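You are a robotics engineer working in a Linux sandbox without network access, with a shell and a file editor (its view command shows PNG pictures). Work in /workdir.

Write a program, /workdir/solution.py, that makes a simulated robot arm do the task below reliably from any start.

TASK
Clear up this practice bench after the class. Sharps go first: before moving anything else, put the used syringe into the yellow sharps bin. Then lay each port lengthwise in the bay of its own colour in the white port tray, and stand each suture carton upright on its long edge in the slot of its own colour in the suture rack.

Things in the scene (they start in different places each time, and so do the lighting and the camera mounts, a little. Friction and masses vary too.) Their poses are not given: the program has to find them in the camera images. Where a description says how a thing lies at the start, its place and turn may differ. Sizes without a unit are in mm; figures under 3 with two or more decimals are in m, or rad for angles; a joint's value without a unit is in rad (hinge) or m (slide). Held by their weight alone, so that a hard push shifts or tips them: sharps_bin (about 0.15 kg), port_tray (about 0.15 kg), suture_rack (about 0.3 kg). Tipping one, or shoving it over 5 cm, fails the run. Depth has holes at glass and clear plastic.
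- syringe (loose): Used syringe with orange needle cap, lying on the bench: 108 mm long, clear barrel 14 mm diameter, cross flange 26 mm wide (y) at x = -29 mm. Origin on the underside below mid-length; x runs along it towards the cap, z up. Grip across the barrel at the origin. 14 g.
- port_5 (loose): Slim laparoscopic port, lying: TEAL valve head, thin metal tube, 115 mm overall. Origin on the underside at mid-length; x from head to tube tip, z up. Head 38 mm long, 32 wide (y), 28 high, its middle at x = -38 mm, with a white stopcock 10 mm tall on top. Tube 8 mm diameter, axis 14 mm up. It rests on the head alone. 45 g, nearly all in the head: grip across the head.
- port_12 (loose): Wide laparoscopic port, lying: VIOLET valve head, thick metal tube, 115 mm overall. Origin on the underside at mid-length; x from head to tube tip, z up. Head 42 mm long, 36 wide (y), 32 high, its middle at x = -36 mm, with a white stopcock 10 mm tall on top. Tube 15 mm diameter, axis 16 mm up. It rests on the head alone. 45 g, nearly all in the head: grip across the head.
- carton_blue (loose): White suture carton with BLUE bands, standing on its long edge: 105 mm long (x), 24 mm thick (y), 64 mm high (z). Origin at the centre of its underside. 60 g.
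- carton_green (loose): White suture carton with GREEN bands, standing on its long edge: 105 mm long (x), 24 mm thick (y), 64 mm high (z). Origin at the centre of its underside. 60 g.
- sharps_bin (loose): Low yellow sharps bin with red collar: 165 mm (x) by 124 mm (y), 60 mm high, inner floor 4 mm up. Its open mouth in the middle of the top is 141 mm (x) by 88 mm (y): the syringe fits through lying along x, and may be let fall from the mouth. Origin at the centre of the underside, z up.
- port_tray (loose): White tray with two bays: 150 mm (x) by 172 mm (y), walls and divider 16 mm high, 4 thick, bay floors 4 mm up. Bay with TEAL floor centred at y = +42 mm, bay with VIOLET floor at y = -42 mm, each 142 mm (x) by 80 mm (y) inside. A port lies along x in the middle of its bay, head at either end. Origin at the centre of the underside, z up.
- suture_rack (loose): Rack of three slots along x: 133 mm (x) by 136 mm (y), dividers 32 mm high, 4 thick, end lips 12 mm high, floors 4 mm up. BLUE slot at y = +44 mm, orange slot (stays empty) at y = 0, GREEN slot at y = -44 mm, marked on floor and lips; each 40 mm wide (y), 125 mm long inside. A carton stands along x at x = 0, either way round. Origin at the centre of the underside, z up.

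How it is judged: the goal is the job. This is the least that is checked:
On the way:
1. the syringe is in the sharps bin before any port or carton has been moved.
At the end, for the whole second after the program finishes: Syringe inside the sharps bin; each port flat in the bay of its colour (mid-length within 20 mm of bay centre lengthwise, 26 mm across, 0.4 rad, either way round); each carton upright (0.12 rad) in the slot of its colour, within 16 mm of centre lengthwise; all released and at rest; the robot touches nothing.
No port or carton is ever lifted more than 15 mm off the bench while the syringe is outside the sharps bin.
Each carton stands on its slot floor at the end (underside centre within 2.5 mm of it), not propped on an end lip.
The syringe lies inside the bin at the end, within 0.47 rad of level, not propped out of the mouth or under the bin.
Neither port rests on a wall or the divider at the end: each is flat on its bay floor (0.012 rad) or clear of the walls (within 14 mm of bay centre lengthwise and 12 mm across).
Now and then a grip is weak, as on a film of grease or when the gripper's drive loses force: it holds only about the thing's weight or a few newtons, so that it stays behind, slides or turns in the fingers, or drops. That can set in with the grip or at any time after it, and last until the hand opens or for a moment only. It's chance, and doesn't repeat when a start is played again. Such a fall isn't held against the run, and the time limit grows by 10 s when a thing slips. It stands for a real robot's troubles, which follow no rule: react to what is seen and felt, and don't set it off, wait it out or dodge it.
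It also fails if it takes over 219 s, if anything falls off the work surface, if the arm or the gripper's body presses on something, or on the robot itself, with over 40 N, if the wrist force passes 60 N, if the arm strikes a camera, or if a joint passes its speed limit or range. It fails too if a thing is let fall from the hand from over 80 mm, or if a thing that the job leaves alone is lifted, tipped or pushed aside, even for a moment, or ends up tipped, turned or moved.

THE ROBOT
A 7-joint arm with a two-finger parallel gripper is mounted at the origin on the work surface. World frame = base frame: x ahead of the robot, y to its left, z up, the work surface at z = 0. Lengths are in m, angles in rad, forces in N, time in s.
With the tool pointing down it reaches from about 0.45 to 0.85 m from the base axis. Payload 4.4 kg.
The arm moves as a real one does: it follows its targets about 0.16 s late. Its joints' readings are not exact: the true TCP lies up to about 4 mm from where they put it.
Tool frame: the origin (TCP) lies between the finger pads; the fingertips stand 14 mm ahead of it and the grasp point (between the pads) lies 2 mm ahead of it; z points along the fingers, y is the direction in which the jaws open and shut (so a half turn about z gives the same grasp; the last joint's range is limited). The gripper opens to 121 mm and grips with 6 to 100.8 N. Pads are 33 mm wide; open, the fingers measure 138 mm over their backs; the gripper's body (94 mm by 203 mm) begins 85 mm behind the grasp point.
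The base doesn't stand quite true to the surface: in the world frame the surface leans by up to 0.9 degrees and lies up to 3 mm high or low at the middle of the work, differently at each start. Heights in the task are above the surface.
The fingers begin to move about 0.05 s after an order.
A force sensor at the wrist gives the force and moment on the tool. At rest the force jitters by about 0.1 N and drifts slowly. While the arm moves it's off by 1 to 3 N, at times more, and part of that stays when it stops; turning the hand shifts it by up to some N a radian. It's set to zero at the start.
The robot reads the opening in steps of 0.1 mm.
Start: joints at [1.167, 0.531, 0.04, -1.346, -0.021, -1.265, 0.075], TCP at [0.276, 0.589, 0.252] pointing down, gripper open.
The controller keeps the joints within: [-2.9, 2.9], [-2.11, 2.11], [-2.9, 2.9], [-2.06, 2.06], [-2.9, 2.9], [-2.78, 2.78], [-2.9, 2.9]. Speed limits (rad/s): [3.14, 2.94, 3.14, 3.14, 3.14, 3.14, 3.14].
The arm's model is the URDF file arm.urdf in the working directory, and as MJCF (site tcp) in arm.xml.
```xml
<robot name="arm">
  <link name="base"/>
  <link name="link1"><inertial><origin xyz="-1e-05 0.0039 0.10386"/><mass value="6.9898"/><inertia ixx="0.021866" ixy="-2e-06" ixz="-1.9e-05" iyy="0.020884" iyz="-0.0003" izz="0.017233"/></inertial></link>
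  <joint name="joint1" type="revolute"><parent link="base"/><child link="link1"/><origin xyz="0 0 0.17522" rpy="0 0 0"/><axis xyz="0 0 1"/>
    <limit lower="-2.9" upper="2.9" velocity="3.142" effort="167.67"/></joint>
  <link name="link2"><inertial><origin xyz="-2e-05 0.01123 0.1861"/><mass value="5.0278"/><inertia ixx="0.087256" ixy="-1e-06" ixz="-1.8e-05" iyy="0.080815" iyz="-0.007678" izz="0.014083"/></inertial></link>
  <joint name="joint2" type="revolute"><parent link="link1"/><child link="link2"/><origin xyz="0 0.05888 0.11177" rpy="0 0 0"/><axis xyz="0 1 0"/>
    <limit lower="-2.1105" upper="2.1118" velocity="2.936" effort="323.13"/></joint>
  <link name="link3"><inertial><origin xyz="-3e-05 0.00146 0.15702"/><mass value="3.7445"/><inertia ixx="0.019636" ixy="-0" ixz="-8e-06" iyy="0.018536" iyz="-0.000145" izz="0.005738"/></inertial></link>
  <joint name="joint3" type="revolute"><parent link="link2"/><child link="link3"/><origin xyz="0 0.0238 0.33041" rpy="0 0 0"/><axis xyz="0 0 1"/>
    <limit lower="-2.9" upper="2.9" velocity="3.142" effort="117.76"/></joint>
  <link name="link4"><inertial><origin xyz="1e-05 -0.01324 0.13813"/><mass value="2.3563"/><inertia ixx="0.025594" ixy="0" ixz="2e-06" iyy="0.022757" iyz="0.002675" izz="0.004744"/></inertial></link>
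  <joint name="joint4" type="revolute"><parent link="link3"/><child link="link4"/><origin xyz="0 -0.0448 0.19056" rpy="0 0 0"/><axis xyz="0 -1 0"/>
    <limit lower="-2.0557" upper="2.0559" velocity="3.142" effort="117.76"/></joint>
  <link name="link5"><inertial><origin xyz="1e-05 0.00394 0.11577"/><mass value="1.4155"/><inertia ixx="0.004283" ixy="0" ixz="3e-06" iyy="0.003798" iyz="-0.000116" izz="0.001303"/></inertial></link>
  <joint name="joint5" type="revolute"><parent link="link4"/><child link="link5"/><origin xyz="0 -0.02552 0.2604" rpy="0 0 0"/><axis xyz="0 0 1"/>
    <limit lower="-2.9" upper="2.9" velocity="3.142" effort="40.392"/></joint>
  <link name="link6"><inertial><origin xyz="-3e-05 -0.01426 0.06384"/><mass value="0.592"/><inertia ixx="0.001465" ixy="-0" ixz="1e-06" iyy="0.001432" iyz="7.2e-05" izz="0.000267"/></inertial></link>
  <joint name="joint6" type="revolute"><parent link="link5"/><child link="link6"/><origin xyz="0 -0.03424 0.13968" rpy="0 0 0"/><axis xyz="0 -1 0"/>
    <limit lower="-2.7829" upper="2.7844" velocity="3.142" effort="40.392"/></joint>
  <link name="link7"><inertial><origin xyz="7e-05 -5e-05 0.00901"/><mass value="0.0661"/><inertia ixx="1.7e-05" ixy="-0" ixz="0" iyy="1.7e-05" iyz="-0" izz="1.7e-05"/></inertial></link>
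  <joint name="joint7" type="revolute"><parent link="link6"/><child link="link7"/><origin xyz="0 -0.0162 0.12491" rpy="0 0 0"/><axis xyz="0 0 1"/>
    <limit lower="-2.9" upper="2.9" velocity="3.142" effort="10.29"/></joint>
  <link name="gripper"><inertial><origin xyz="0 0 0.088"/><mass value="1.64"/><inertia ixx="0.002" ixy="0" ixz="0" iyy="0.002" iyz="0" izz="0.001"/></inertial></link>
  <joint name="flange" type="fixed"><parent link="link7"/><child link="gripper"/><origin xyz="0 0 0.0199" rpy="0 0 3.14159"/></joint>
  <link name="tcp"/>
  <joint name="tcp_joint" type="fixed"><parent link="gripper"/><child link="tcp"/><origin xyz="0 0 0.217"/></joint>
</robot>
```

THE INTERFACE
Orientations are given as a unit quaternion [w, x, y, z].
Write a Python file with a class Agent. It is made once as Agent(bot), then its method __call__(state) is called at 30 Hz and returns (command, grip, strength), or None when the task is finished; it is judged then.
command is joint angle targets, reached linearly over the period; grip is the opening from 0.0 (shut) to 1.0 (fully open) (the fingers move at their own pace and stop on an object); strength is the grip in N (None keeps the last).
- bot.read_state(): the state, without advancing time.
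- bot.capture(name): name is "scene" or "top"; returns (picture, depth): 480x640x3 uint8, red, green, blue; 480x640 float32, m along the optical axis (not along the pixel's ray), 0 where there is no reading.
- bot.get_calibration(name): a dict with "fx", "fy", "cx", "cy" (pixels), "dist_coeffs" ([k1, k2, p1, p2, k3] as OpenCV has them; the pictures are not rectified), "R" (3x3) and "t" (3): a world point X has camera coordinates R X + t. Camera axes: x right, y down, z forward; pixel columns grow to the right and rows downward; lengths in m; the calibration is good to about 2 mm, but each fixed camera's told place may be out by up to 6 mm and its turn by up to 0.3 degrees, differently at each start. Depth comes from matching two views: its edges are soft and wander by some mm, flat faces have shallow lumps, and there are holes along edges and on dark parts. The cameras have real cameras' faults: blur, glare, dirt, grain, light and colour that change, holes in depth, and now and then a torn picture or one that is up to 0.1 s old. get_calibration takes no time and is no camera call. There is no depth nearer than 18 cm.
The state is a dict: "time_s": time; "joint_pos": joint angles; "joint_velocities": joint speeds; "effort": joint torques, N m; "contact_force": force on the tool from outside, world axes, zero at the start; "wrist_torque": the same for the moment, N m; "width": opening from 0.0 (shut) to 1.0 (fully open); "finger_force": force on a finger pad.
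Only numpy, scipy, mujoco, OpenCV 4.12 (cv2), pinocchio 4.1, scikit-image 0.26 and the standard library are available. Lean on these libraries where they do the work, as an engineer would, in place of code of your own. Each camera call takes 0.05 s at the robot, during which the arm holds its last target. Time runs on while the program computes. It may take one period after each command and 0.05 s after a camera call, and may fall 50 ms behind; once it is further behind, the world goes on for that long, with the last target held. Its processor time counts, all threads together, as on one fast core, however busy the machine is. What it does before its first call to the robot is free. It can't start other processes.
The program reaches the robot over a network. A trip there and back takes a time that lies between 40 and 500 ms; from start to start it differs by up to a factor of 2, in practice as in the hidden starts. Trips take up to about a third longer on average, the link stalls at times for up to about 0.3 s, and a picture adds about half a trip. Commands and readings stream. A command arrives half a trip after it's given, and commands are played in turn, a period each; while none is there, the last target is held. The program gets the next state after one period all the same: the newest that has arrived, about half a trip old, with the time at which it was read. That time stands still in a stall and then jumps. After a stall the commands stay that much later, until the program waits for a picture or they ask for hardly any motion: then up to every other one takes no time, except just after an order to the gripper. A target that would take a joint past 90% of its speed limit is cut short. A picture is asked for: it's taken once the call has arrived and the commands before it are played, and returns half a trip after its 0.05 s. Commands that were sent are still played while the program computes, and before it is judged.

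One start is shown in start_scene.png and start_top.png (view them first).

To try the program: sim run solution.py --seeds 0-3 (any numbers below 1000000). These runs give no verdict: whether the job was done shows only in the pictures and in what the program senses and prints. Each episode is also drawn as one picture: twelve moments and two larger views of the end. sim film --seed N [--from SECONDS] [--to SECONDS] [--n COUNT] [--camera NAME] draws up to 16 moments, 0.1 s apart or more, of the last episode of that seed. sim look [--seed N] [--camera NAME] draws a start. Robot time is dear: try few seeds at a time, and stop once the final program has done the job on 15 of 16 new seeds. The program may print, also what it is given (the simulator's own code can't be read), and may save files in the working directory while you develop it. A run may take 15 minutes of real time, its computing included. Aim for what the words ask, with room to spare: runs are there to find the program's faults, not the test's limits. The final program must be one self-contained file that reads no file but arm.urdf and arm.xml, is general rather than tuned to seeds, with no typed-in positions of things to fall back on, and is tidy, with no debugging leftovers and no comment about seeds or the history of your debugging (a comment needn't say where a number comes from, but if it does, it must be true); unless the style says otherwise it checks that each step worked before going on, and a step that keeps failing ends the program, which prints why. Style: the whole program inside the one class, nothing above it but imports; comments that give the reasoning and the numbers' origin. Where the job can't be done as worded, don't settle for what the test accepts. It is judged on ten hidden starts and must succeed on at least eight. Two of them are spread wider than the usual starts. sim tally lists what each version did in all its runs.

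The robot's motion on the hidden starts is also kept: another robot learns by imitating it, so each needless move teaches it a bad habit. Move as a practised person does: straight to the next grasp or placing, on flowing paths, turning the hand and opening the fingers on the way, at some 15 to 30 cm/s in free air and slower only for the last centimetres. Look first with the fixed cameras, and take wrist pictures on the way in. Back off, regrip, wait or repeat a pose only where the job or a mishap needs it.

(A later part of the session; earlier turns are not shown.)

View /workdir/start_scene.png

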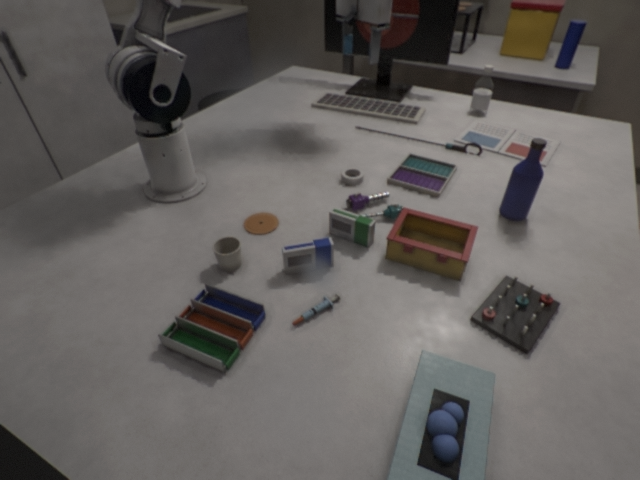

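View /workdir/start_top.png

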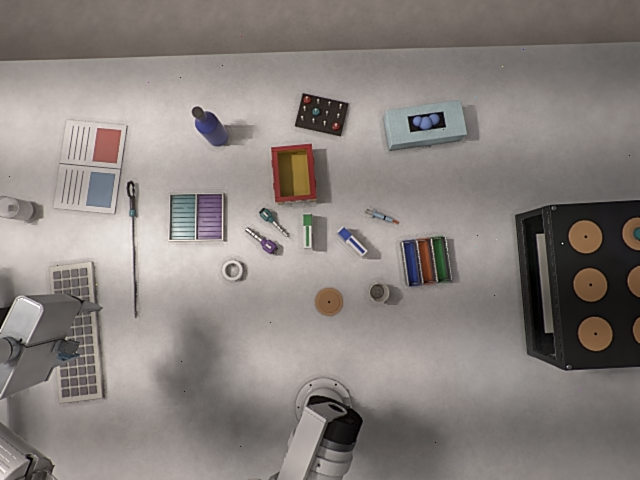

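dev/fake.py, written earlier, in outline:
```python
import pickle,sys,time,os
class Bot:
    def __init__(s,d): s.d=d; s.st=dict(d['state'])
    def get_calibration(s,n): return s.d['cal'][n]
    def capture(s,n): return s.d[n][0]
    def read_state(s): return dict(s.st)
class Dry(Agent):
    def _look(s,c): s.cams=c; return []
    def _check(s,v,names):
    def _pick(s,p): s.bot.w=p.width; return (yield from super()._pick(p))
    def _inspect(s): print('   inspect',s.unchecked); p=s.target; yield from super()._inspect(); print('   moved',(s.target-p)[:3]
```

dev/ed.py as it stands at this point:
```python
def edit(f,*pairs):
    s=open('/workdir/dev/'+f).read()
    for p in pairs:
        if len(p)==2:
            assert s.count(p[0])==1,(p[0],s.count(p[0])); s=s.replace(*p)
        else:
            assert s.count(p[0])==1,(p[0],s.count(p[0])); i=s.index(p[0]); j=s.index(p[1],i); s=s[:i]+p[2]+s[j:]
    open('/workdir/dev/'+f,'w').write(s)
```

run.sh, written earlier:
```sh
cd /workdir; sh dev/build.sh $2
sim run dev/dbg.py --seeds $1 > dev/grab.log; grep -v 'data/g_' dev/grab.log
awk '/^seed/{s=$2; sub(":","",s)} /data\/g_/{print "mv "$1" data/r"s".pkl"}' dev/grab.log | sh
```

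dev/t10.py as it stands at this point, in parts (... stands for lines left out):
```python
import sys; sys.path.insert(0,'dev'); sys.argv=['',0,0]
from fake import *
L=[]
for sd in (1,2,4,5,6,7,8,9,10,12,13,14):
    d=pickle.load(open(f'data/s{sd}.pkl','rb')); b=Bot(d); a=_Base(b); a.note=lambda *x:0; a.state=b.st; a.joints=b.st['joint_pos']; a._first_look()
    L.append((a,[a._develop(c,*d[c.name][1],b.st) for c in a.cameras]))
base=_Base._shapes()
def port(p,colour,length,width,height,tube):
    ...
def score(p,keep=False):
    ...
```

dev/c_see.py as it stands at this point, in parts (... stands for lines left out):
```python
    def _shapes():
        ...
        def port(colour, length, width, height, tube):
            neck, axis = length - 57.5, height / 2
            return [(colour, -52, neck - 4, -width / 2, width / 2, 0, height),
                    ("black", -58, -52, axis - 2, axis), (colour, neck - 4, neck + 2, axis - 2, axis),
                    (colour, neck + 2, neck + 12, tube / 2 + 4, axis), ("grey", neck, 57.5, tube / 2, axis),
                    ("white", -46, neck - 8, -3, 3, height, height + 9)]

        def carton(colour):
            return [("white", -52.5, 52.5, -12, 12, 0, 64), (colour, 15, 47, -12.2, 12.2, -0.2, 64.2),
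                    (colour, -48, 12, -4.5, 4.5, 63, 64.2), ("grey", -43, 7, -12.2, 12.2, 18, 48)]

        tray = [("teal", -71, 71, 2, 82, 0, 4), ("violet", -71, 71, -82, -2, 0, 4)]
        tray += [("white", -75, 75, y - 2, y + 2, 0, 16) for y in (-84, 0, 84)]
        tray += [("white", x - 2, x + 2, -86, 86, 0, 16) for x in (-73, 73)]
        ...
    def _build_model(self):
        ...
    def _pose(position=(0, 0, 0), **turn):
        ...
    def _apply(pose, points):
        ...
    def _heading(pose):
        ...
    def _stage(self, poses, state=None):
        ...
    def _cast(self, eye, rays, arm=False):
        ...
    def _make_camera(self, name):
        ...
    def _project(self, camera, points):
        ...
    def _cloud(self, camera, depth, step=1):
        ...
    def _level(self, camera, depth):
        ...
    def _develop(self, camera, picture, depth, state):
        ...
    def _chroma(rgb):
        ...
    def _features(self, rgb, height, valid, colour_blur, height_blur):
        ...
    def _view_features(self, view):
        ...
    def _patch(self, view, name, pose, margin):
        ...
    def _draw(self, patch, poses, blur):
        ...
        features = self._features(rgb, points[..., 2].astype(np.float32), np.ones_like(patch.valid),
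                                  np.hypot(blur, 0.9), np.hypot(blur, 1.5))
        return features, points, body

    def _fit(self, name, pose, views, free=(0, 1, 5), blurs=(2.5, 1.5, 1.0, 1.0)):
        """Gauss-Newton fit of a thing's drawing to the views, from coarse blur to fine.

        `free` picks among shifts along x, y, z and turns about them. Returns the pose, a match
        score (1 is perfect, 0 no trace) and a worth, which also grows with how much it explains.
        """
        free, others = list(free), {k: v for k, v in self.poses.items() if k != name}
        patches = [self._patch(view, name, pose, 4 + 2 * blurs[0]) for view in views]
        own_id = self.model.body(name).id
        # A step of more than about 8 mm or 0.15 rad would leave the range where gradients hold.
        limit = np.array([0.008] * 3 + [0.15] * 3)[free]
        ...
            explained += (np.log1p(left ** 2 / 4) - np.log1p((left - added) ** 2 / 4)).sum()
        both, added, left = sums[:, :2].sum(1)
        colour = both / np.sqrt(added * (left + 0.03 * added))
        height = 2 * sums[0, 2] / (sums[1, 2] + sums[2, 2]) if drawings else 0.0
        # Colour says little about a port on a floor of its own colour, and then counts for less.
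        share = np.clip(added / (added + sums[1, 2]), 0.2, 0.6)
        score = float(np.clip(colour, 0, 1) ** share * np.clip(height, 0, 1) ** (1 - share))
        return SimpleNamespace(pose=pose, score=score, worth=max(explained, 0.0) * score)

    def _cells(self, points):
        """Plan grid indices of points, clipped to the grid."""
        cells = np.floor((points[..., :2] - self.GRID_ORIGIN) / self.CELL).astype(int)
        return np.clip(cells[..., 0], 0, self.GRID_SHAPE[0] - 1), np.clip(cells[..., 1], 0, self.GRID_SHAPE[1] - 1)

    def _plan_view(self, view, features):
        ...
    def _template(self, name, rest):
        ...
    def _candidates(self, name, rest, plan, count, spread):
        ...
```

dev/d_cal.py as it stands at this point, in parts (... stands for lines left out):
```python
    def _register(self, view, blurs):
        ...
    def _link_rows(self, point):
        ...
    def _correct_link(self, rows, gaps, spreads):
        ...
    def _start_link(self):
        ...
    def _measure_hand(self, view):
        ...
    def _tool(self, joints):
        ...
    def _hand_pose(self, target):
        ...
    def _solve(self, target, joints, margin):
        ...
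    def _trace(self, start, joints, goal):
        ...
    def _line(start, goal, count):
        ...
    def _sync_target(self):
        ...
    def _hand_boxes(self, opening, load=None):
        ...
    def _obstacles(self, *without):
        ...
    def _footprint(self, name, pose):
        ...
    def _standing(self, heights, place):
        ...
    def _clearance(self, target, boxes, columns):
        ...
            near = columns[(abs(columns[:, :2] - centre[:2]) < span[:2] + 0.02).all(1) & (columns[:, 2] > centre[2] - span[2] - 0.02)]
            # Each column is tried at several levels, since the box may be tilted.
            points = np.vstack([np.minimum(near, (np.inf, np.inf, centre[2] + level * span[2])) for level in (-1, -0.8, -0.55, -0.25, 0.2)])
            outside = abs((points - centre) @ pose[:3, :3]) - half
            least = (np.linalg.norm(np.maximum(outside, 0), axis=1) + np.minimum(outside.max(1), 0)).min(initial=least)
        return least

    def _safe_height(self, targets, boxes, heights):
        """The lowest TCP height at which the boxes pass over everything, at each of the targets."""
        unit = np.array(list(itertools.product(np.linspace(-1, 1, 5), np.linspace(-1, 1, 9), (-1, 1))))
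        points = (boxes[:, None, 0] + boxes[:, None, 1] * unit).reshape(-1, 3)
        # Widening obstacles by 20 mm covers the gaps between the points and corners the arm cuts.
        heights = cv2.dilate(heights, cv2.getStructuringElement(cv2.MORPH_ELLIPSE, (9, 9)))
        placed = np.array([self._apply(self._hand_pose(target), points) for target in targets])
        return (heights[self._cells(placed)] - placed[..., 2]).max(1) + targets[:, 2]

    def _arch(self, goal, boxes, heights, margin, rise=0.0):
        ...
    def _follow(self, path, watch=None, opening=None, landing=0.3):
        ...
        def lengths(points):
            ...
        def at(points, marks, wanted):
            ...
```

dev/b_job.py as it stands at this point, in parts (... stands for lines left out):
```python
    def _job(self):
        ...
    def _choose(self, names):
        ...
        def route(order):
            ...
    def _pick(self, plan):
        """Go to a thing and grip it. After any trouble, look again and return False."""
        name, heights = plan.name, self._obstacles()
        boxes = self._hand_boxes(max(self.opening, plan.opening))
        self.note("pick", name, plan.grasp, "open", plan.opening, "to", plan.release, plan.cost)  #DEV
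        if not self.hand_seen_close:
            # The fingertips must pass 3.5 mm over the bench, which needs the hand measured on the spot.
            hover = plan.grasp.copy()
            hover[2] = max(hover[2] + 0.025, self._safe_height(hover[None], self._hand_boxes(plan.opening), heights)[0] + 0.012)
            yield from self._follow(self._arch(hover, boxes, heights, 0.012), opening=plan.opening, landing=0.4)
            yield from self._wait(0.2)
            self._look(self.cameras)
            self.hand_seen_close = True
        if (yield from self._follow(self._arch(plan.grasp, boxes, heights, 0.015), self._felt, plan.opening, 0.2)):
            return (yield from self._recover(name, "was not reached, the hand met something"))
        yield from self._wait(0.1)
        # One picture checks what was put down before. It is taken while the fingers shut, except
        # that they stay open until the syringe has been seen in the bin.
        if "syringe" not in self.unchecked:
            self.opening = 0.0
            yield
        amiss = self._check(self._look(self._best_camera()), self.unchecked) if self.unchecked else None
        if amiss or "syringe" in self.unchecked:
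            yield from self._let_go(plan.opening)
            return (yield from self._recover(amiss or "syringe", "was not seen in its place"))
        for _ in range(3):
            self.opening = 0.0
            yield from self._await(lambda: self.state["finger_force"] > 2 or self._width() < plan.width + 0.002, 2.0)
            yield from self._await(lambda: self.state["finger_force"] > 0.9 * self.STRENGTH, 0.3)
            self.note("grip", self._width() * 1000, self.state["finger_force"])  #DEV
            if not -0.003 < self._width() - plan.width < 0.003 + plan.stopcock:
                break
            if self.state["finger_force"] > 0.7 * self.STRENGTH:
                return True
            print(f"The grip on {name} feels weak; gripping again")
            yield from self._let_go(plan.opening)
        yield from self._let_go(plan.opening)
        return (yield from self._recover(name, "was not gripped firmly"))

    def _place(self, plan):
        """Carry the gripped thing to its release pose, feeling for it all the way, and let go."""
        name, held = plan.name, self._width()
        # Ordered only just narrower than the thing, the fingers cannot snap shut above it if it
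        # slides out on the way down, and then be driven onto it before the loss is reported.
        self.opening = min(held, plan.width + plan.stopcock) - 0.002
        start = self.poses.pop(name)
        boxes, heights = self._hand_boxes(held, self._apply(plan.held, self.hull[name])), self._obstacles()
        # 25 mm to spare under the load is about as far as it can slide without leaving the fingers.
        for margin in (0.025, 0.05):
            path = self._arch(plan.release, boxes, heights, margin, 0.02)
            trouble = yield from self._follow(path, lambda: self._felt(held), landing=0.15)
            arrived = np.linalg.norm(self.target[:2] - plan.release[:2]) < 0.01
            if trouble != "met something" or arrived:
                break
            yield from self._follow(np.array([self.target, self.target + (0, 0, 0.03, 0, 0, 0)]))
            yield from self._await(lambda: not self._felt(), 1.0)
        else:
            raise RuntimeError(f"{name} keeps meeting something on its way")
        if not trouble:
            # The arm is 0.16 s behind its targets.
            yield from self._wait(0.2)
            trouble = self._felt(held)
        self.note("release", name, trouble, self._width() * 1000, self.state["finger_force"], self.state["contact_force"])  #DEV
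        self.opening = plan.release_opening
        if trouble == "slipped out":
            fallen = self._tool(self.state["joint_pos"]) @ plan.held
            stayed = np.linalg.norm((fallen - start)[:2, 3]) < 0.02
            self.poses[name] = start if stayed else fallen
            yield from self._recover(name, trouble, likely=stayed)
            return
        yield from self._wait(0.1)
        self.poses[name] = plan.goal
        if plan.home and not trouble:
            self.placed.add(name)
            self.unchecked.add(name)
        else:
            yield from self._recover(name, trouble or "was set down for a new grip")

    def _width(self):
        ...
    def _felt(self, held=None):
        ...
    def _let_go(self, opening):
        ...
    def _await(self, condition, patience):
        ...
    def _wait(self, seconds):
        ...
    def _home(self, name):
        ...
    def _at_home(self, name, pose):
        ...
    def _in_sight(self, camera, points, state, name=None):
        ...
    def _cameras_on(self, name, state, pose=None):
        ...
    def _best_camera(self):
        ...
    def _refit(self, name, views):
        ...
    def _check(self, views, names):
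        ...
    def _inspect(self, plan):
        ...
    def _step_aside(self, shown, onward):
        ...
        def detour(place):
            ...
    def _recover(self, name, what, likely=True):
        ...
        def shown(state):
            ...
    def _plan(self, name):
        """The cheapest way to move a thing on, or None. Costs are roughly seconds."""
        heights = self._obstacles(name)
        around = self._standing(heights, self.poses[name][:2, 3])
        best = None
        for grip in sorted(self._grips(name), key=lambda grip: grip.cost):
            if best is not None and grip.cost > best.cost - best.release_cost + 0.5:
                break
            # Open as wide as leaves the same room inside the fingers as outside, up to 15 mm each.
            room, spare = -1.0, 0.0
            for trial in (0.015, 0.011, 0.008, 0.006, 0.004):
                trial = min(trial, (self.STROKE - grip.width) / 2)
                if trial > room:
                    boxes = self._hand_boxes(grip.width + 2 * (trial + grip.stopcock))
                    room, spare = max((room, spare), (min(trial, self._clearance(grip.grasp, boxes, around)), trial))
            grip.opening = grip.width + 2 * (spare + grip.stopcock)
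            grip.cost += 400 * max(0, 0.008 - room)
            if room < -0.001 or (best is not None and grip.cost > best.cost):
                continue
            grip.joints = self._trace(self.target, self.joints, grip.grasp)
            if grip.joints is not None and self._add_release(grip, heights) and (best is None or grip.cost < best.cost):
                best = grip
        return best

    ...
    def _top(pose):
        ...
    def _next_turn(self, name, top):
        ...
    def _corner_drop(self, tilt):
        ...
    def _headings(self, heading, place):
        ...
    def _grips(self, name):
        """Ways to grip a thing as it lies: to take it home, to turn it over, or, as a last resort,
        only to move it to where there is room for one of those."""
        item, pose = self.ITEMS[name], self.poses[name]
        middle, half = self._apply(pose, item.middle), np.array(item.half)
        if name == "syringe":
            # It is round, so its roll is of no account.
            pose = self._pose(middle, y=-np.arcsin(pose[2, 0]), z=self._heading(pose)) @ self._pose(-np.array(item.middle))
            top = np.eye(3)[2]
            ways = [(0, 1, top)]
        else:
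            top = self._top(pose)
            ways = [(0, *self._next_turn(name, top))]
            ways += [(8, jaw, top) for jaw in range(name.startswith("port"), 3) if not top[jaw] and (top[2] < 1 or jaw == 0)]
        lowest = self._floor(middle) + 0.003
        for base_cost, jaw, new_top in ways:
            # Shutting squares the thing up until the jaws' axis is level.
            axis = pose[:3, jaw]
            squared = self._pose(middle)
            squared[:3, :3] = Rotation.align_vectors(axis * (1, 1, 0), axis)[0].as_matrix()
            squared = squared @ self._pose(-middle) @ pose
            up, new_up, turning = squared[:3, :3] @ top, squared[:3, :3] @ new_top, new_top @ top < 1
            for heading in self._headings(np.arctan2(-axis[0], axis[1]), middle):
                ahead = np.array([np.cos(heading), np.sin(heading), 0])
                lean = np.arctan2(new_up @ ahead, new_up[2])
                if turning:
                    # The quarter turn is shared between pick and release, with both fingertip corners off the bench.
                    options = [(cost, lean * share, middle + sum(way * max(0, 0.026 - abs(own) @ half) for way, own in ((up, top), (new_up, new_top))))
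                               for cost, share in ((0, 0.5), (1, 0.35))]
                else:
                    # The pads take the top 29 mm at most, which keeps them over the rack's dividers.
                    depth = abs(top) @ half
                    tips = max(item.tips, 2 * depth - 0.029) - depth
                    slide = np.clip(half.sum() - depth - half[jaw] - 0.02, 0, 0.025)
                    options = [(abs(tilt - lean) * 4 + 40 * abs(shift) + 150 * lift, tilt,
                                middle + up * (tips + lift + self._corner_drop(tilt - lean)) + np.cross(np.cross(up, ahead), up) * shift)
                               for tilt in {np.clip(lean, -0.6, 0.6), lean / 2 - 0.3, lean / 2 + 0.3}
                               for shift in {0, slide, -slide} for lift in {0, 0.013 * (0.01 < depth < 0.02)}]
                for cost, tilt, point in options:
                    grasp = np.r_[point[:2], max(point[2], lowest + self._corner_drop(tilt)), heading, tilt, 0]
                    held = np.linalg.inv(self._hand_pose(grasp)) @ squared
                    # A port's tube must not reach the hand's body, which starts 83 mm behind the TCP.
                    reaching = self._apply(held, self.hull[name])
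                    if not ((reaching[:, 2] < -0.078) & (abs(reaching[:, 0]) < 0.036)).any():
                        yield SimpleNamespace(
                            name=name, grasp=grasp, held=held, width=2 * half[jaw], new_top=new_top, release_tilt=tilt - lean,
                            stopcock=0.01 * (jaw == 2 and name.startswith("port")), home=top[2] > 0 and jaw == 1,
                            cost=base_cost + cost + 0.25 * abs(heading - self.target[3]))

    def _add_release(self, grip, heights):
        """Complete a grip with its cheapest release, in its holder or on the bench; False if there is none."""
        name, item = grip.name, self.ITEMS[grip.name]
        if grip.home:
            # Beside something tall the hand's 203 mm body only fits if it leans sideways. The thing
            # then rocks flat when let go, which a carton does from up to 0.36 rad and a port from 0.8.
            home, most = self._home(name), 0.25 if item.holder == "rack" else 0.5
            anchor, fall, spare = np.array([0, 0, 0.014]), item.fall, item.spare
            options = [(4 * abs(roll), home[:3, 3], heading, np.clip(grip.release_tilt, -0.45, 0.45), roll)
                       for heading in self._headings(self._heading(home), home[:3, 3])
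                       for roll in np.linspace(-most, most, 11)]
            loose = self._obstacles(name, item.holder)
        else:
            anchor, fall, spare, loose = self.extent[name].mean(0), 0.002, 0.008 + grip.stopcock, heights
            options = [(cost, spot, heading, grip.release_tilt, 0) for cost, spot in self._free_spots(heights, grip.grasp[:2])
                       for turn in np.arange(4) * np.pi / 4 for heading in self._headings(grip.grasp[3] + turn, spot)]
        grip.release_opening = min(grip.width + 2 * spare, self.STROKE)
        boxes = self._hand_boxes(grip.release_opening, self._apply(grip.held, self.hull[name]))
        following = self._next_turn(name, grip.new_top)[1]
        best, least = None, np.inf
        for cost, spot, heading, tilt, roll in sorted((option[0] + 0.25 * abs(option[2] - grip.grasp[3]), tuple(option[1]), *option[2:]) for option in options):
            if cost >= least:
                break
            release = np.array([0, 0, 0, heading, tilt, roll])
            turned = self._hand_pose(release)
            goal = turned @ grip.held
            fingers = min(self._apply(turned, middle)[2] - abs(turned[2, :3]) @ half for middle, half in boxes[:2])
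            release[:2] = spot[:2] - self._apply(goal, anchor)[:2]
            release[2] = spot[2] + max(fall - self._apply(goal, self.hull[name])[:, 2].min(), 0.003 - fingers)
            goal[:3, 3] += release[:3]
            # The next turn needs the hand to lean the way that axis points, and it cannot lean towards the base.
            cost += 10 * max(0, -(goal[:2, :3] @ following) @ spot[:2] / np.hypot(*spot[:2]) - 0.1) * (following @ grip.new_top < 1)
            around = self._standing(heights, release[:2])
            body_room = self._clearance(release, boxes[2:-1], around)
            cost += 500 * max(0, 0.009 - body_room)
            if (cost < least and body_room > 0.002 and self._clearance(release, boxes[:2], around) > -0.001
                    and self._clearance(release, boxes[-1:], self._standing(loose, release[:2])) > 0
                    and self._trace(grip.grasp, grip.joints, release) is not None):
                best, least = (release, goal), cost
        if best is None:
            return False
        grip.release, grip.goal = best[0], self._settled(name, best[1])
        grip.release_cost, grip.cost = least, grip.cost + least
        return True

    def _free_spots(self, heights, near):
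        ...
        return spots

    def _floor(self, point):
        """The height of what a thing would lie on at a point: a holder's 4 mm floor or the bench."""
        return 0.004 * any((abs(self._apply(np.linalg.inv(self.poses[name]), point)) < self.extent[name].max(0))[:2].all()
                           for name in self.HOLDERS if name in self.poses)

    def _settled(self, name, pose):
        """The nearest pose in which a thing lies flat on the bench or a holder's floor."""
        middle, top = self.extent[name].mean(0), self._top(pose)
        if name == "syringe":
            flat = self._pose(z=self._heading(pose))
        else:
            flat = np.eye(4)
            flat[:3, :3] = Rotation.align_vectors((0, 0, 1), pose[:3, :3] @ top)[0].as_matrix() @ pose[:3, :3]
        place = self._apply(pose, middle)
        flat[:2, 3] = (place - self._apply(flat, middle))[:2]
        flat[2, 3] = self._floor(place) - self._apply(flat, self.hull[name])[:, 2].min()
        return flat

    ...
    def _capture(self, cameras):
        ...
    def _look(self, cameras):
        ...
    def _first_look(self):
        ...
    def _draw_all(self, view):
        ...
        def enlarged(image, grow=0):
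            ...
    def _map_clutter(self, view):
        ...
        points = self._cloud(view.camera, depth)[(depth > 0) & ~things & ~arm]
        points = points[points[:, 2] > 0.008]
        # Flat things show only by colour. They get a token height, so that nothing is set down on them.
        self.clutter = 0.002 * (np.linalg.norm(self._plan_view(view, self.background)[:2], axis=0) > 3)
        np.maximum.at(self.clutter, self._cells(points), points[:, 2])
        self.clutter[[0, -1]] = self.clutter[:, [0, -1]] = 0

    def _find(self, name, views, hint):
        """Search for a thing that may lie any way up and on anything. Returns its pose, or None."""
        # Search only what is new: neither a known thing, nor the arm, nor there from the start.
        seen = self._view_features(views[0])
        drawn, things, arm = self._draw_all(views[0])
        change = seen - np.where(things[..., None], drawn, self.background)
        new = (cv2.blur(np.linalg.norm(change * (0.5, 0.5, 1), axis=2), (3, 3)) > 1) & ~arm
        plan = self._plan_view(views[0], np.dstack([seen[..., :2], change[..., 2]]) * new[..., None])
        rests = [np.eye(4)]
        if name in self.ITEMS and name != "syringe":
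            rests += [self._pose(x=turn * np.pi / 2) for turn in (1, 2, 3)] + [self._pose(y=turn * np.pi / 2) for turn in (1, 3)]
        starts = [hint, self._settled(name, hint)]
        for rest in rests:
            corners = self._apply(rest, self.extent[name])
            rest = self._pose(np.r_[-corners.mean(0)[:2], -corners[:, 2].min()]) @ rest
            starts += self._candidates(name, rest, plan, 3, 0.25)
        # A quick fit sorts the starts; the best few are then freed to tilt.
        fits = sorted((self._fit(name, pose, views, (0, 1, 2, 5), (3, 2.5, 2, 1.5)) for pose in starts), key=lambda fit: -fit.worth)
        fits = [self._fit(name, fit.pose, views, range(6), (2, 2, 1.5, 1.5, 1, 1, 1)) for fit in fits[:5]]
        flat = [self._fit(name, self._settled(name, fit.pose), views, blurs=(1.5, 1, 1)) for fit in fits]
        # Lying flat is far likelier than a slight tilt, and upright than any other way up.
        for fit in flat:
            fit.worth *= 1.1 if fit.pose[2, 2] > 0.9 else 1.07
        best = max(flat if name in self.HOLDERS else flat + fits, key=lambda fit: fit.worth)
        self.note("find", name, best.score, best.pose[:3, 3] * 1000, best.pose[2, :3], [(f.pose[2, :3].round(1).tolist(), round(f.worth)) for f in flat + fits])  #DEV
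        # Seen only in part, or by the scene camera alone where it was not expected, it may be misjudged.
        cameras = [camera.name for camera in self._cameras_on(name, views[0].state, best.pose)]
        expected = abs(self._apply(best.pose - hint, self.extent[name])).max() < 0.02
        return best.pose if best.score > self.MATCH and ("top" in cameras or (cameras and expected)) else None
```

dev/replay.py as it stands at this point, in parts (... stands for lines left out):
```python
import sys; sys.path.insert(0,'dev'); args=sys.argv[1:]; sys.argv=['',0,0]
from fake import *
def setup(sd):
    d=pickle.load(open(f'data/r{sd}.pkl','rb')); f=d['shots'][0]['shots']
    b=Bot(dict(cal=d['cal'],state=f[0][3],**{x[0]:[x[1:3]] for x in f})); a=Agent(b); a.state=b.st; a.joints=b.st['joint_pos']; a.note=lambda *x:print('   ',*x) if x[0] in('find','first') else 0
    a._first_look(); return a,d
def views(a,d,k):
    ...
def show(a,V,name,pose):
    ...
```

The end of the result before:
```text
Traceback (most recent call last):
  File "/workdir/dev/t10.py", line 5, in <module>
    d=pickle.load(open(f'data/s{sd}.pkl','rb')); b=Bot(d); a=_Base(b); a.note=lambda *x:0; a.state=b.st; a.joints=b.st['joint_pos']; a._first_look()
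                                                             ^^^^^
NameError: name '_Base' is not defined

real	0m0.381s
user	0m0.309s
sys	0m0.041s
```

```bash
cd /workdir; sed -i 's/^from fake import \*/from fake import *\nfrom fake import _Base/' dev/t10.py; time python dev/t10.py
```

```text
0.03815208666764489
0.03589912124619143 {'c': 5.5, 'b': -52, 'f': -4, 'cr': -2, 'n1': 2, 'r1': -2, 'n2': 12, 'r2': 4, 's0': -6, 's1': 10, 'sw': 3, 'sh': 9}
0.03535451203687557 {'c': 5.5, 'b': -50.5, 'f': -4, 'cr': -3.5, 'n1': 2, 'r1': -2, 'n2': 12, 'r2': 4, 's0': -4.5, 's1': 10, 'sw': 3, 'sh': 9}
0.03508012203369606 {'c': 5.5, 'b': -50.5, 'f': -3, 'cr': -2.5, 'n1': 2, 'r1': -2, 'n2': 12, 'r2': 4, 's0': -4.5, 's1': 11, 'sw': 3, 'sh': 9}

real	0m33.282s
user	0m31.636s
sys	0m1.582s
```

```bash
cd /workdir; python - <<'E'
import sys; sys.path.insert(0,'dev'); from ed import edit
edit('c_see.py',
("            neck, axis = length - 57.5, height / 2\n","\n        def carton",'''            neck, axis, side = length - 57.5, height / 2, width / 2
            return [(colour, -51.5, neck - 3, -side, side, 5, height - 5), (colour, -51.5, neck - 3, 5 - side, side - 5, 0, height),
                    ("black", -57.5, -51.5, axis - 2.5, axis), (colour, neck - 3, neck + 2, axis - 2, axis),
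                    (colour, neck + 2, neck + 12, tube / 2 + 4, axis), ("grey", neck, 57.5, tube / 2, axis),
                    ("white", length / 2 - 62.5, length / 2 - 46.5, -3, 3, height, height + 10)]
'''),
("        return SimpleNamespace(pose=pose, score=score, worth=max(explained, 0.0) * score)","        return SimpleNamespace(pose=pose, score=score, explained=explained, worth=max(explained, 0.0) * score)"),
('''Returns the pose, a match
        score (1 is perfect, 0 no trace) and a worth, which also grows with how much it explains.''','''Returns the pose, a match
        score (1 is perfect, 0 no trace), the log-likelihood it explains, and their product, its worth.'''),
)
edit('d_cal.py',
("    def _safe_height(","    def _safe_height(",'''    def _lowest(self, target, boxes):
        """The height of the boxes' lowest corner."""
        pose = self._hand_pose(target)
        return (self._apply(pose, boxes[:, 0])[:, 2] - boxes[:, 1] @ abs(pose[2, :3])).min()

'''))
edit('b_job.py',
("            if not -0.003 < self._width() - plan.width < 0.003 + plan.stopcock:\n","            # A thing that is only to be set down again may be held askew, by two edges.\n            if abs(self._width() - plan.width) > 0.003 + 2 * plan.slack * (not plan.home):\n"),
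("self._width() < plan.width + 0.002, 2.0)","self._width() < plan.width + 0.002, 2.0)"),
("        name, held = plan.name, self._width()\n","        name, held = plan.name, min(self._width(), plan.width)\n"),
("min(held, plan.width + plan.stopcock) - 0.002","held - 0.002"),
("self._hand_boxes(held, self._apply","self._hand_boxes(self._width(), self._apply"),
("            room, spare = -1.0, 0.0\n","            grip.cost += 400",'''            room, spare, across = -1.0, 0.0, grip.width + 2 * grip.slack
            for trial in (0.015, 0.011, 0.008, 0.006, 0.004):
                trial = min(trial, (self.STROKE - across) / 2)
                if trial > room:
                    boxes = self._hand_boxes(across + 2 * trial)
                    room, spare = max((room, spare), (min(trial, self._clearance(grip.grasp, boxes, around)), trial))
            grip.opening = across + 2 * spare
'''),
("            if room < -0.001 or (best is not None and grip.cost > best.cost):\n","            if room < -0.001 or spare < 0.002 or self._lowest(grip.grasp, boxes[2:]) < 0.01 or (best and grip.cost > best.cost):\n"),
("            middle = self._apply(pose, middle)\n            lowest","            part = self.hull[name][abs(self.hull[name][:, 0] - middle[0]) <= half[0] + 1e-4]\n            middle = self._apply(pose, middle)\n            lowest"),
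("            up, new_up, turning =",'''            # Until then it takes up more room, as does a rolled port, whose stopcock may point either way.
            slack = abs((self._apply(pose, part) - middle) @ squared[:3, jaw]).max() - half[jaw]
            slack = max(slack, 0.01 * (name.startswith("port") and top[2] < 1 and jaw > 0))
            up, new_up, turning ='''),
('''stopcock=0.01 * (jaw == 2 and name.startswith("port")), home''','slack=slack, home'),
("0.008 + grip.stopcock","0.008 + grip.slack"),
("            turned = self._hand_pose(release)\n","            release[:2] =","            goal = self._hand_pose(release) @ grip.held\n"),
("            release[2] = spot[2] + max(fall - self._apply(goal, self.hull[name])[:, 2].min(), 0.003 - fingers)\n",
 "            release[2] = spot[2] + max(fall - self._apply(goal, self.hull[name])[:, 2].min(), 0.003 - self._lowest(release, boxes[:2]))\n"),
("            body_room = self._clearance(release, boxes[2:-1], around)\n","            body_room = min(self._clearance(release, boxes[2:-1], around), self._lowest(release, boxes[2:-1]) - 0.005)\n"),
("    def _settled(self, name, pose):","        place = self._apply(pose, middle)",'''    def _rests(self, name):
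        """The ways in which a thing can lie on a flat surface, as turns from upright."""
        quarter = np.pi / 2
        if name.startswith("carton"):
            return [self._pose(x=roll * quarter) for roll in range(4)] + [self._pose(y=quarter), self._pose(y=-quarter)]
        if name.startswith("port"):
            # Upside down it tips onto its 10 mm stopcock and an edge 13 mm aside, 0.65 rad from level.
            return [self._pose(x=roll) for roll in (0, quarter, -quarter, 2.5, -2.5)] + [self._pose(y=-quarter)]
        return [np.eye(4)]

    def _settled(self, name, pose):
        """The nearest pose in which a thing rests on the bench or a holder's floor."""
        middle, flat = self.extent[name].mean(0), self._pose(z=self._heading(pose))
        if len(self._rests(name)) > 1:
            top = max((rest[2, :3] for rest in self._rests(name)), key=lambda top: top @ pose[2, :3])
            flat[:3, :3] = Rotation.align_vectors((0, 0, 1), pose[:3, :3] @ top)[0].as_matrix() @ pose[:3, :3]
'''),
("        rests = [np.eye(4)]\n","        starts = [hint,","        rests = self._rests(name)\n"),
("        # Lying flat is far likelier","        self.note(\"find\"",'''        # Lying flat is far likelier than a slight tilt.
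        for fit in flat:
            fit.worth *= 1.07
        best = max(flat if name in self.HOLDERS else flat + fits, key=lambda fit: fit.worth)
        if len(rests) > 1:
            best = self._best_side(name, best, views, any(best is fit for fit in flat))
'''),
("    def _find(self","    def _find(self",'''    def _best_side(self, name, fit, views, flat):
        """Choose among the turns about its length that leave a thing's outline alike. Only a stripe
        or a stopcock tells them apart, so they are compared on the very same spot."""
        axis = np.array([0, 0, self.ITEMS[name].middle[2]])
        sides = []
        for roll in np.arange(0, 2 * np.pi, np.pi / 2 if name.startswith("port") else np.pi):
            pose = fit.pose @ self._pose(axis, x=roll) @ self._pose(-axis)
            pose = self._settled(name, pose) if flat else pose
            side = self._fit(name, pose, views, blurs=(0.7,))
            side.pose = pose
            sides.append(side)
        self.note("sides", [(s.pose[2, :3].round(1).tolist(), round(s.explained)) for s in sides])  #DEV
        return max(sides, key=lambda side: side.explained)

'''),
)
edit('replay.py',("in('find','first')","in('find','first','sides')"))
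E
python dev/replay.py 21 | cut -c1-200 | head -20
cat > dev/tip.py <<'E'

_Dbg = Agent
class Agent(_Dbg):
    """Tips each port and carton over on a free spot the first time it is carried."""
    def __init__(s,bot):
        super().__init__(bot); s.dropped={'syringe'}; s.rng=np.random.default_rng()
    def _place(s,plan):
        if plan.name not in s.dropped:
            s.dropped.add(plan.name); spot=s._free_spots(s._obstacles(plan.name),plan.grasp[:2])[0][1]
            port='port' in plan.name
            for k in range(40):
                roll=s.rng.choice([-1,1])*(s.rng.uniform(.9,1.0) if port else .55)
                t=np.array([*spot[:2],.085 if port else .062,np.arctan2(spot[1],spot[0])+s.rng.uniform(-2,2),0,roll])
                if s._trace(s.target,s.joints,t) is not None and s._clearance(t,s._hand_boxes(.07),s._standing(s._obstacles(plan.name),t[:2]))>.01:
                    plan.release=t; plan.home=False; plan.goal=s._hand_pose(t)@plan.held; plan.release_opening=.08; print('   ### tip',plan.name,t); break
        yield from super()._place(plan)
E
sh dev/run.sh 24-25 dev/tip.py | grep -v "check\|release.*None"
```

```text
/workdir/data/g_1799219459593322.pkl
21 2 was 0.89 [ 503.57 -136.12    0.2 ]
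    find syringe 0.88957725553524 [ 503.54 -136.13    0.2 ] [0. 0. 1.] +z:370 +z:105 +z:0 +z:0 +z:230 +z:104 +y:0 +z:0
      -> True 0.26 s
      plan 0.02 s (array([ 0.5 , -0.13,  0.02, -0.54,  0.  ,  0.  ]), np.float64(0.014), np.float64(0.044), array([ 0.45, -0.25,  0.04, -0.12,  0.  ,  0.  ]), array([0., 0., 1.]), np.float64(0.2))
21 4 was 0.99 [511.25 351.75  11.  ]
    sides [([-0.0, -0.8, 0.6], 3573), ([-0.0, 0.8, -0.6], 3552)]
    find carton_green 0.9851385795906011 [511.3  351.78  11.2 ] [-0.01 -0.83  0.56] -y:2037 +y:2003 +y:1999 -y:2037 +y:1993 -y:3488 +y:3457 +y:3449 -y:3461 +y:3449
      -> True 0.74 s
      plan 0.04 s (array([0.51, 0.37, 0.04, 1.61, 0.49, 0.  ]), np.float64(0.105), np.float64(0.121), array([ 0.64,  0.27,  0.03,  1.61, -0.49,  0.  ]), array([0., 0., 1.]), np.float64(1.1))
21 5 was 0.97 [654.77 213.39  10.53]
    sides [([-0.2, -1.0, 0.0], 1066), ([-0.2, 0.0, 1.0], 1026), ([-0.2, 1.0, -0.0], 1030), ([-0.2, -0.0, -1.0], 1073)]
    find port_5 0.9709192816255332 [653.34 225.98  28.98] [-0.21 -0.05 -0.98] -y:955 -z:997 -z:956 +z:848 -z:953 -y:1026 -y:1025 +y:1024 +z:993 -z:1009
      -> True 0.59 s
      plan 0.10 s (array([0.62, 0.21, 0.04, 0.33, 0.22, 0.  ]), np.float64(0.032), np.float64(0.082), array([0.6 , 0.28, 0.04, 0.33, 0.  , 0.  ]), array([-0., -0., -1.]), np.float64(10.5))
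21 6 was 0.81 [595.29 260.29  38.25]
    sides [([0.3, -0.0, -1.0], 1710), ([0.3, -1.0, 0.0], 1689), ([0.3, 0.0, 1.0], 1709), ([0.3, 1.0, -0.0], 1676)]
    find port_12 0.8053325270773812 [567.4  263.09  64.92] [ 0.28 -0.05 -0.96] -z:704 -z:722 -y:536 -y:563 -y:539 -z:1385 -z:1223 -y:1319 -y:1383 -y:1193
      -> True 0.72 s
      plan 0.15 s None
seed 24: stopped at 105.74 s: the program stopped with an error, or used up its computing time (105.74 s, 8.85 s of it while the program computed)
  peaks (forces smoothed over 0.04 s; joint_speed as a share of its limit): {'wrist_N': 21.06, 'joint_speed': 0.71}
  printed:
    Traceback (most recent call last):
      File "/workdir/dev/dbg.py", line 1375, in __call__
        s.dump()
        ~~~~~~^^
      File "/workdir/dev/dbg.py", line 1366, in dump
        pickle.dump(dict(log=s.log,shots=s.shots,notes=s.notes,poses=s.poses,cal={n:s.bot.get_calibration(n) for n in s.CAMERAS},link=s.link),open(s.fn,'wb'))
        ~~~~~~~~~~~^^^^^^^^^^^^^^^^^^^^^^^^^^^^^^^^^^^^^^^^^^^^^^^^^^^^^^^^^^^^^^^^^^^^^^^^^^^^^^^^^^^^^^^^^^^^^^^^^^^^^^^^^^^^^^^^^^^^^^^^^^^^^^^^^^^^^^^^^^^
    OSError: [Errno 27] File too large
    2.4 pick syringe [0.67 0.17 0.02 0.47 0.   0.  ] open 0.044 to [0.58 0.05 0.04 0.01 0.   0.  ] 2.784
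    8.0 grip 13.741 12.007
    10.9 pick carton_blue [ 0.47 -0.22  0.05 -0.04  0.    0.  ] open 0.054 to [ 0.44 -0.42  0.06 -0.03  0.    0.  ] 8.913
    14.7 grip 23.916 12.405
       ### tip carton_blue [ 0.47 -0.22  0.06  0.33  0.    0.55]
    carton_blue was set down for a new grip; looking for it
    19.4 sides [([0.0, -0.0, 1.0], 4449), ([0.0, 0.0, -1.0], 4228)]
    19.4 find carton_blue 0.992 [ 457.61 -200.82    0.2 ] [ 0. -0.  1.] +z:4715 +z:4716 +z:0 +z:0 +z:0 +z:4393 +z:4420 +z:0 +z:0 +z:0
    23.0 sides [([-0.0, -0.0, 1.0], 6531), ([-0.0, 0.0, -1.0], 6167)]
    23.0 find carton_blue 0.988 [ 457.94 -201.07    0.2 ] [-0. -0.  1.] +z:6894 +z:6894 -z:6444 +z:3734 +z:6893 +z:6472 +z:6472 -z:6063 +z:3495 +z:6468
    23.0 pick carton_blue [ 0.46 -0.2   0.05  0.34  0.    0.  ] open 0.054 to [ 0.44 -0.42  0.06 -0.03  0.    0.  ] 8.766
    26.7 grip 23.916 11.967
    29.6 pick port_12 [ 0.6  -0.19  0.02  0.32  0.    0.  ] open 0.058 to [ 0.46  0.4   0.03 -0.13  0.    0.  ] 7.921
    32.8 grip 35.979 11.999
       ### tip port_12 [ 0.61 -0.23  0.09 -1.22  0.   -0.98]
    port_12 was set down for a new grip; looking for it
    39.0 sides [([-0.0, -1.0, 0.0], 1854), ([-0.0, -0.0, 1.0], 1900), ([-0.0, 1.0, 0.0], 1877), ([-0.0, 0.6, -0.8], 1434)]
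    39.0 find port_12 0.956 [ 623.87 -278.48    0.  ] [-0. -0.  1.] -y:1886 +z:0 +z:0 +z:0 +z:0 -y:1789 +z:0 -x:0 +z:0 +z:0
    42.6 sides [([-0.0, -0.0, 1.0], 2719), ([-0.0, 1.0, 0.0], 2560), ([-0.0, 0.6, -0.8], 2045), ([-0.0, -1.0, 0.0], 2586)]
    42.6 find port_12 0.961 [ 622.67 -275.91    0.  ] [-0. -0.  1.] +z:2787 -y:2646 -y:2645 +y:2611 -z:2242 +z:2602 -y:2514 -y:2511 +y:2480 -z:2013
    42.6 pick port_12 [ 0.61 -0.24  0.02 -1.26  0.    0.  ] open 0.066 to [ 0.46  0.4   0.03 -0.13  0.    0.  ] 8.155
    46.4 grip 35.979 12.34
    50.7 pick port_5 [ 0.47  0.29  0.02 -0.64  0.    0.  ] open 0.062 to [ 0.47  0.48  0.03 -0.13  0.    0.  ] 4.919
    53.4 grip 32.518 14.67
       ### tip port_5 [ 0.46  0.26  0.09 -0.44  0.   -0.91]
    port_5 was set down for a new grip; looking for it
    58.6 sides [([-0.0, 1.0, 0.0], 951), ([-0.0, 0.6, -0.8], 738), ([-0.0, -1.0, -0.0], 913), ([-0.0, -0.0, 1.0], 815)]
    58.6 find port_5 0.954 [483.91 207.64  16.  ] [-0.  1.  0.] +y:970 -z:828 +y:972 -z:822 -y:923 +y:895 -y:846 +y:907 -z:662 -y:837
    58.6 pick port_5 [ 0.45  0.22  0.03 -0.69  0.79  0.  ] open 0.078 to [ 0.45  0.21  0.03  1.67 -0.79  0.  ] 5.5
    61.9 grip 35.56 12.136
    port_5 was set down for a new grip; looking for it
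    68.9 sides [([1.0, 0.0, 0.0], 531), ([1.0, 0.0, 0.0], 521), ([1.0, -0.0, -0.0], 523), ([1.0, -0.0, 0.0], 489)]
    68.9 find port_5 0.969 [436.31 210.96  57.5 ] [1. 0. 0.] +x:543 +x:543 -y:0 +z:0 +z:0 +x:510 +x:510 -y:0 +z:0 +z:0
    68.9 pick port_5 [0.46 0.22 0.03 0.5  0.55 0.  ] open 0.082 to [ 0.44  0.25  0.03  2.08 -1.02  0.  ] 6.148
    72.4 grip 38.497 11.627
    port_5 was set down for a new grip; looking for it
    78.9 sides [([-0.0, -1.0, -0.0], 458), ([-0.0, -0.0, 1.0], 438), ([-0.0, 1.0, 0.0], 473), ([-0.0, 0.6, -0.8], 375)]
    78.9 find port_5 0.946 [471.72 223.58  16.  ] [-0.  1.  0.] -y:475 -y:475 -y:0 +z:0 +z:0 -y:409 -y:409 -y:0 +z:0 +z:0
    78.9 pick port_5 [ 0.44  0.24  0.03  2.06 -0.79  0.  ] open 0.078 to [ 0.47  0.23  0.03 -0.29  0.79  0.  ] 5.203
    82.1 grip 31.888 11.93
    port_5 was set down for a new grip; looking for it
    88.9 sides [([1.0, 0.0, -0.0], 560), ([1.0, -0.0, 0.0], 539), ([1.0, -0.0, 0.0], 531), ([1.0, 0.0, 0.0], 509)]
    88.9 find port_5 0.959 [439.86 237.04  57.5 ] [ 1.  0. -0.] +x:563 +x:563 +z:0 +z:0 +y:0 +x:534 +x:534 +z:0 +z:0 +y:0
    92.1 sides [([1.0, 0.0, 0.0], 881), ([1.0, 0.0, 0.0], 872), ([1.0, -0.0, 0.0], 848), ([1.0, -0.0, 0.0], 867)]
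    92.1 find port_5 0.96 [461.37 225.33  57.5 ] [1. 0. 0.] +x:896 +x:891 +x:889 +x:889 +y:568 +x:841 +x:844 +x:830 +x:830 +y:647
    92.1 pick port_5 [0.45 0.25 0.03 2.17 0.79 0.  ] open 0.082 to [ 0.44  0.27  0.03  2.17 -0.79  0.  ] 5.456
    96.7 grip 41.329 14.159
    port_5 was set down for a new grip; looking for it
    102.4 sides [([0.0, 0.5, 0.9], 611), ([0.0, 0.9, -0.5], 633), ([0.0, -0.5, -0.9], 633), ([0.0, -0.9, 0.5], 621)]
    102.4 find port_5 0.969 [453.32 247.94  33.08] [ 0.01 -0.46 -0.89] +z:538 +z:538 +x:0 +x:0 +z:588 +z:588 +x:0 +x:0
    Traceback (most recent call last):
      File "/workdir/dev/dbg.py", line 1370, in __call__
        try: r=super().__call__(st)
               ~~~~~~~~~~~~~~~~^^^^
      File "/workdir/dev/dbg.py", line 101, in __call__
        next(self.job)
        ~~~~^^^^^^^^^^
      File "/workdir/dev/dbg.py", line 131, in _job
        yield from self._place(plan)
      File "/workdir/dev/dbg.py", line 1392, in _place
        yield from super()._place(plan)
      File "/workdir/dev/dbg.py", line 235, in _place
        yield from self._recover(name, trouble or "was set down for a new grip")
      File "/workdir/dev/dbg.py", line 1368, in _recover
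        r=yield from super()._recover(*a,**k); s.dump(); return r
                                               ~~~~~~^^
      File "/workdir/dev/dbg.py", line 1366, in dump
        pickle.dump(dict(log=s.log,shots=s.shots,notes=s.notes,poses=s.poses,cal={n:s.bot.get_calibration(n) for n in s.CAMERAS},link=s.link),open(s.fn,'wb'))
        ~~~~~~~~~~~^^^^^^^^^^^^^^^^^^^^^^^^^^^^^^^^^^^^^^^^^^^^^^^^^^^^^^^^^^^^^^^^^^^^^^^^^^^^^^^^^^^^^^^^^^^^^^^^^^^^^^^^^^^^^^^^^^^^^^^^^^^^^^^^^^^^^^^^^^^
    OSError: [Errno 27] File too large
seed 25: stopped at 105.06 s: the program stopped with an error, or used up its computing time (105.06 s, 8.53 s of it while the program computed)
  peaks (forces smoothed over 0.04 s; joint_speed as a share of its limit): {'wrist_N': 5.44, 'joint_speed': 0.71}
  printed:
    Traceback (most recent call last):
      File "/workdir/dev/dbg.py", line 1375, in __call__
        s.dump()
        ~~~~~~^^
      File "/workdir/dev/dbg.py", line 1366, in dump
        pickle.dump(dict(log=s.log,shots=s.shots,notes=s.notes,poses=s.poses,cal={n:s.bot.get_calibration(n) for n in s.CAMERAS},link=s.link),open(s.fn,'wb'))
        ~~~~~~~~~~~^^^^^^^^^^^^^^^^^^^^^^^^^^^^^^^^^^^^^^^^^^^^^^^^^^^^^^^^^^^^^^^^^^^^^^^^^^^^^^^^^^^^^^^^^^^^^^^^^^^^^^^^^^^^^^^^^^^^^^^^^^^^^^^^^^^^^^^^^^^
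    OSError: [Errno 27] File too large
    2.0 pick syringe [ 0.58 -0.03  0.02  1.14  0.    0.  ] open 0.044 to [ 0.57 -0.38  0.04 -0.04  0.    0.  ] 3.873
    7.5 grip 13.741 11.999
    10.8 pick carton_green [ 0.42 -0.16  0.05 -0.4   0.    0.  ] open 0.054 to [ 0.71 -0.16  0.06  0.12  0.    0.  ] 8.187
    14.2 grip 23.916 11.99
       ### tip carton_green [ 0.47 -0.18  0.06 -0.58  0.   -0.55]
    carton_green was set down for a new grip; looking for it
    18.7 sides [([0.0, -0.0, 1.0], 2400), ([0.0, 0.0, -1.0], 2183)]
    18.7 find carton_green 0.979 [ 458.59 -199.96    0.2 ] [ 0. -0.  1.] +z:2516 +z:2517 -z:0 +z:2378 +z:2376 -z:0
    21.7 sides [([0.0, -0.0, 1.0], 3643), ([0.0, 0.0, -1.0], 3333)]
    21.7 find carton_green 0.98 [ 458.7  -199.88    0.2 ] [ 0. -0.  1.] +z:3806 +z:3806 -z:3404 +z:2943 +z:3806 +z:3592 +z:3595 -z:3216 +z:2826 +z:3602
    21.7 pick carton_green [ 0.46 -0.2   0.05 -0.62  0.    0.  ] open 0.054 to [ 0.71 -0.16  0.06  0.12  0.    0.  ] 7.873
    25.1 grip 23.916 11.995
    28.1 pick port_5 [ 0.57 -0.25  0.02  1.69  0.    0.  ] open 0.062 to [0.54 0.46 0.03 3.23 0.   0.  ] 6.863
    31.2 grip 32.203 11.924
       ### tip port_5 [ 0.56 -0.22  0.09 -0.34  0.   -0.98]
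    port_5 was set down for a new grip; looking for it
    37.7 sides [([0.0, 0.0, 1.0], -290), ([0.0, 1.0, 0.0], -312), ([0.0, 0.6, -0.8], -440), ([0.0, -1.0, 0.0], -338)]
    37.7 find port_5 0.055 [ 491.25 -148.45    0.  ] [0. 0. 1.] +z:0 -y:0 +z:0 +z:0 +z:0 +z:0 -y:0 +z:0 +z:0 +z:0
    40.9 sides [([-0.0, 1.0, 0.0], 2094), ([0.0, 0.6, -0.8], 1624), ([-0.0, -1.0, 0.0], 1990), ([-0.0, -0.0, 1.0], 1677)]
    40.9 find port_5 0.965 [ 596.82 -264.78   16.  ] [-0.  1.  0.] +y:2163 -z:1867 -z:1802 -y:2032 -y:1476 +y:1995 -z:1492 -z:1581 -y:1777 -y:1419
    40.9 pick port_5 [ 0.56 -0.27  0.03 -0.33  0.55  0.  ] open 0.056 to [ 0.53 -0.13  0.03  1.24 -1.02  0.  ] 10.856
    44.7 grip 35.665 11.902
    port_5 was set down for a new grip; looking for it
    51.1 sides [([1.0, 0.0, 0.0], 1109), ([1.0, 0.0, 0.0], 1060), ([1.0, -0.0, -0.0], 1058), ([1.0, -0.0, 0.0], 1034)]
    51.1 find port_5 0.97 [ 523.   -115.25   57.5 ] [1. 0. 0.] +x:1140 +x:1140 +z:0 +y:0 +y:2 +x:1105 +x:1105 -x:0 -x:0 +y:7
    51.1 pick port_5 [ 0.55 -0.12  0.03 -0.31  0.79  0.  ] open 0.082 to [ 0.58 -0.11  0.03  0.48 -0.79  0.  ] 5.893
    54.7 grip 32.098 11.928
    port_5 was set down for a new grip; looking for it
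    60.8 sides [([0.0, -0.0, 1.0], 1227), ([0.0, 1.0, 0.0], 1093), ([0.0, 0.6, -0.8], 963), ([0.0, -1.0, 0.0], 971)]
    60.8 find port_5 0.971 [ 550.17 -126.11    0.  ] [ 0. -0.  1.] +z:1275 +z:1275 +z:0 +z:0 -y:0 +z:1058 +z:1058 +z:0 +z:0 -y:0
    60.8 pick port_5 [ 0.58 -0.11  0.02  0.47 -0.    0.  ] open 0.062 to [0.54 0.46 0.03 0.09 0.   0.  ] 5.462
    63.3 grip 31.993 12.373
    67.5 pick port_12 [0.55 0.18 0.02 0.59 0.   0.  ] open 0.066 to [0.48 0.36 0.03 0.09 0.   0.  ] 3.503
    70.6 grip 35.979 11.999
       ### tip port_12 [0.55 0.17 0.09 0.13 0.   0.93]
    port_12 was set down for a new grip; looking for it
    75.5 sides [([-0.0, 0.6, -0.8], 903), ([-0.0, -0.6, -0.8], 933), ([0.0, 0.0, 1.0], 960), ([0.0, 1.0, 0.0], 912)]
    75.5 find port_12 0.947 [612.82 189.02   0.  ] [0. 0. 1.] -z:916 +y:0 +z:0 +z:0 +z:0 +y:915 +y:0 +z:0 +z:0 +z:0
    78.8 sides [([0.0, -0.0, 1.0], 1789), ([0.0, 1.0, 0.0], 1573), ([0.0, 0.6, -0.8], 1168), ([0.0, -1.0, 0.0], 1658)]
    78.8 find port_12 0.976 [609.46 195.     0.  ] [ 0. -0.  1.] +z:1849 -y:1715 -z:1465 -z:1468 -z:1470 +z:1728 -y:1585 +y:1544 -y:1602 -z:1574
    78.8 pick port_12 [ 0.57  0.2   0.02 -0.04  0.    0.  ] open 0.066 to [0.48 0.36 0.03 0.09 0.   0.  ] 3.209
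    82.2 grip 35.979 11.979
    85.0 pick carton_blue [0.48 0.25 0.05 0.54 0.   0.  ] open 0.054 to [ 0.7  -0.07  0.06  0.12  0.    0.  ] 1.951
    87.6 grip 23.916 11.996
       ### tip carton_blue [ 0.48  0.23  0.06  1.53  0.   -0.55]
    carton_blue was set down for a new grip; looking for it
    92.9 sides [([0.0, 0.0, 1.0], 1876), ([0.0, 0.0, -1.0], 1806)]
    92.9 find carton_blue 0.982 [505.71 237.64   0.2 ] [0. 0. 1.] +z:1990 +z:1992 +z:0 +z:0 +z:0 +z:1852 +z:1833 +z:0 +z:0 +z:0
    96.1 sides [([-0.0, 0.0, 1.0], 2950), ([-0.0, -0.0, -1.0], 2772)]
    96.1 find carton_blue 0.985 [505.95 237.04   0.2 ] [-0.  0.  1.] +z:3085 +z:3085 -z:2855 +z:1877 +z:3089 +z:2875 +z:2873 -z:2688 +z:1764 +z:2858
    96.1 pick carton_blue [ 0.51  0.24  0.05  1.5  -0.    0.  ] open 0.054 to [ 0.7  -0.07  0.06  0.12  0.    0.  ] 2.573
    99.8 grip 23.916 11.973
seed 24 drawn, picture: /workdir/pics/film_35_24.png
seed 25 drawn, picture: /workdir/pics/film_35_25.png
2 run
```

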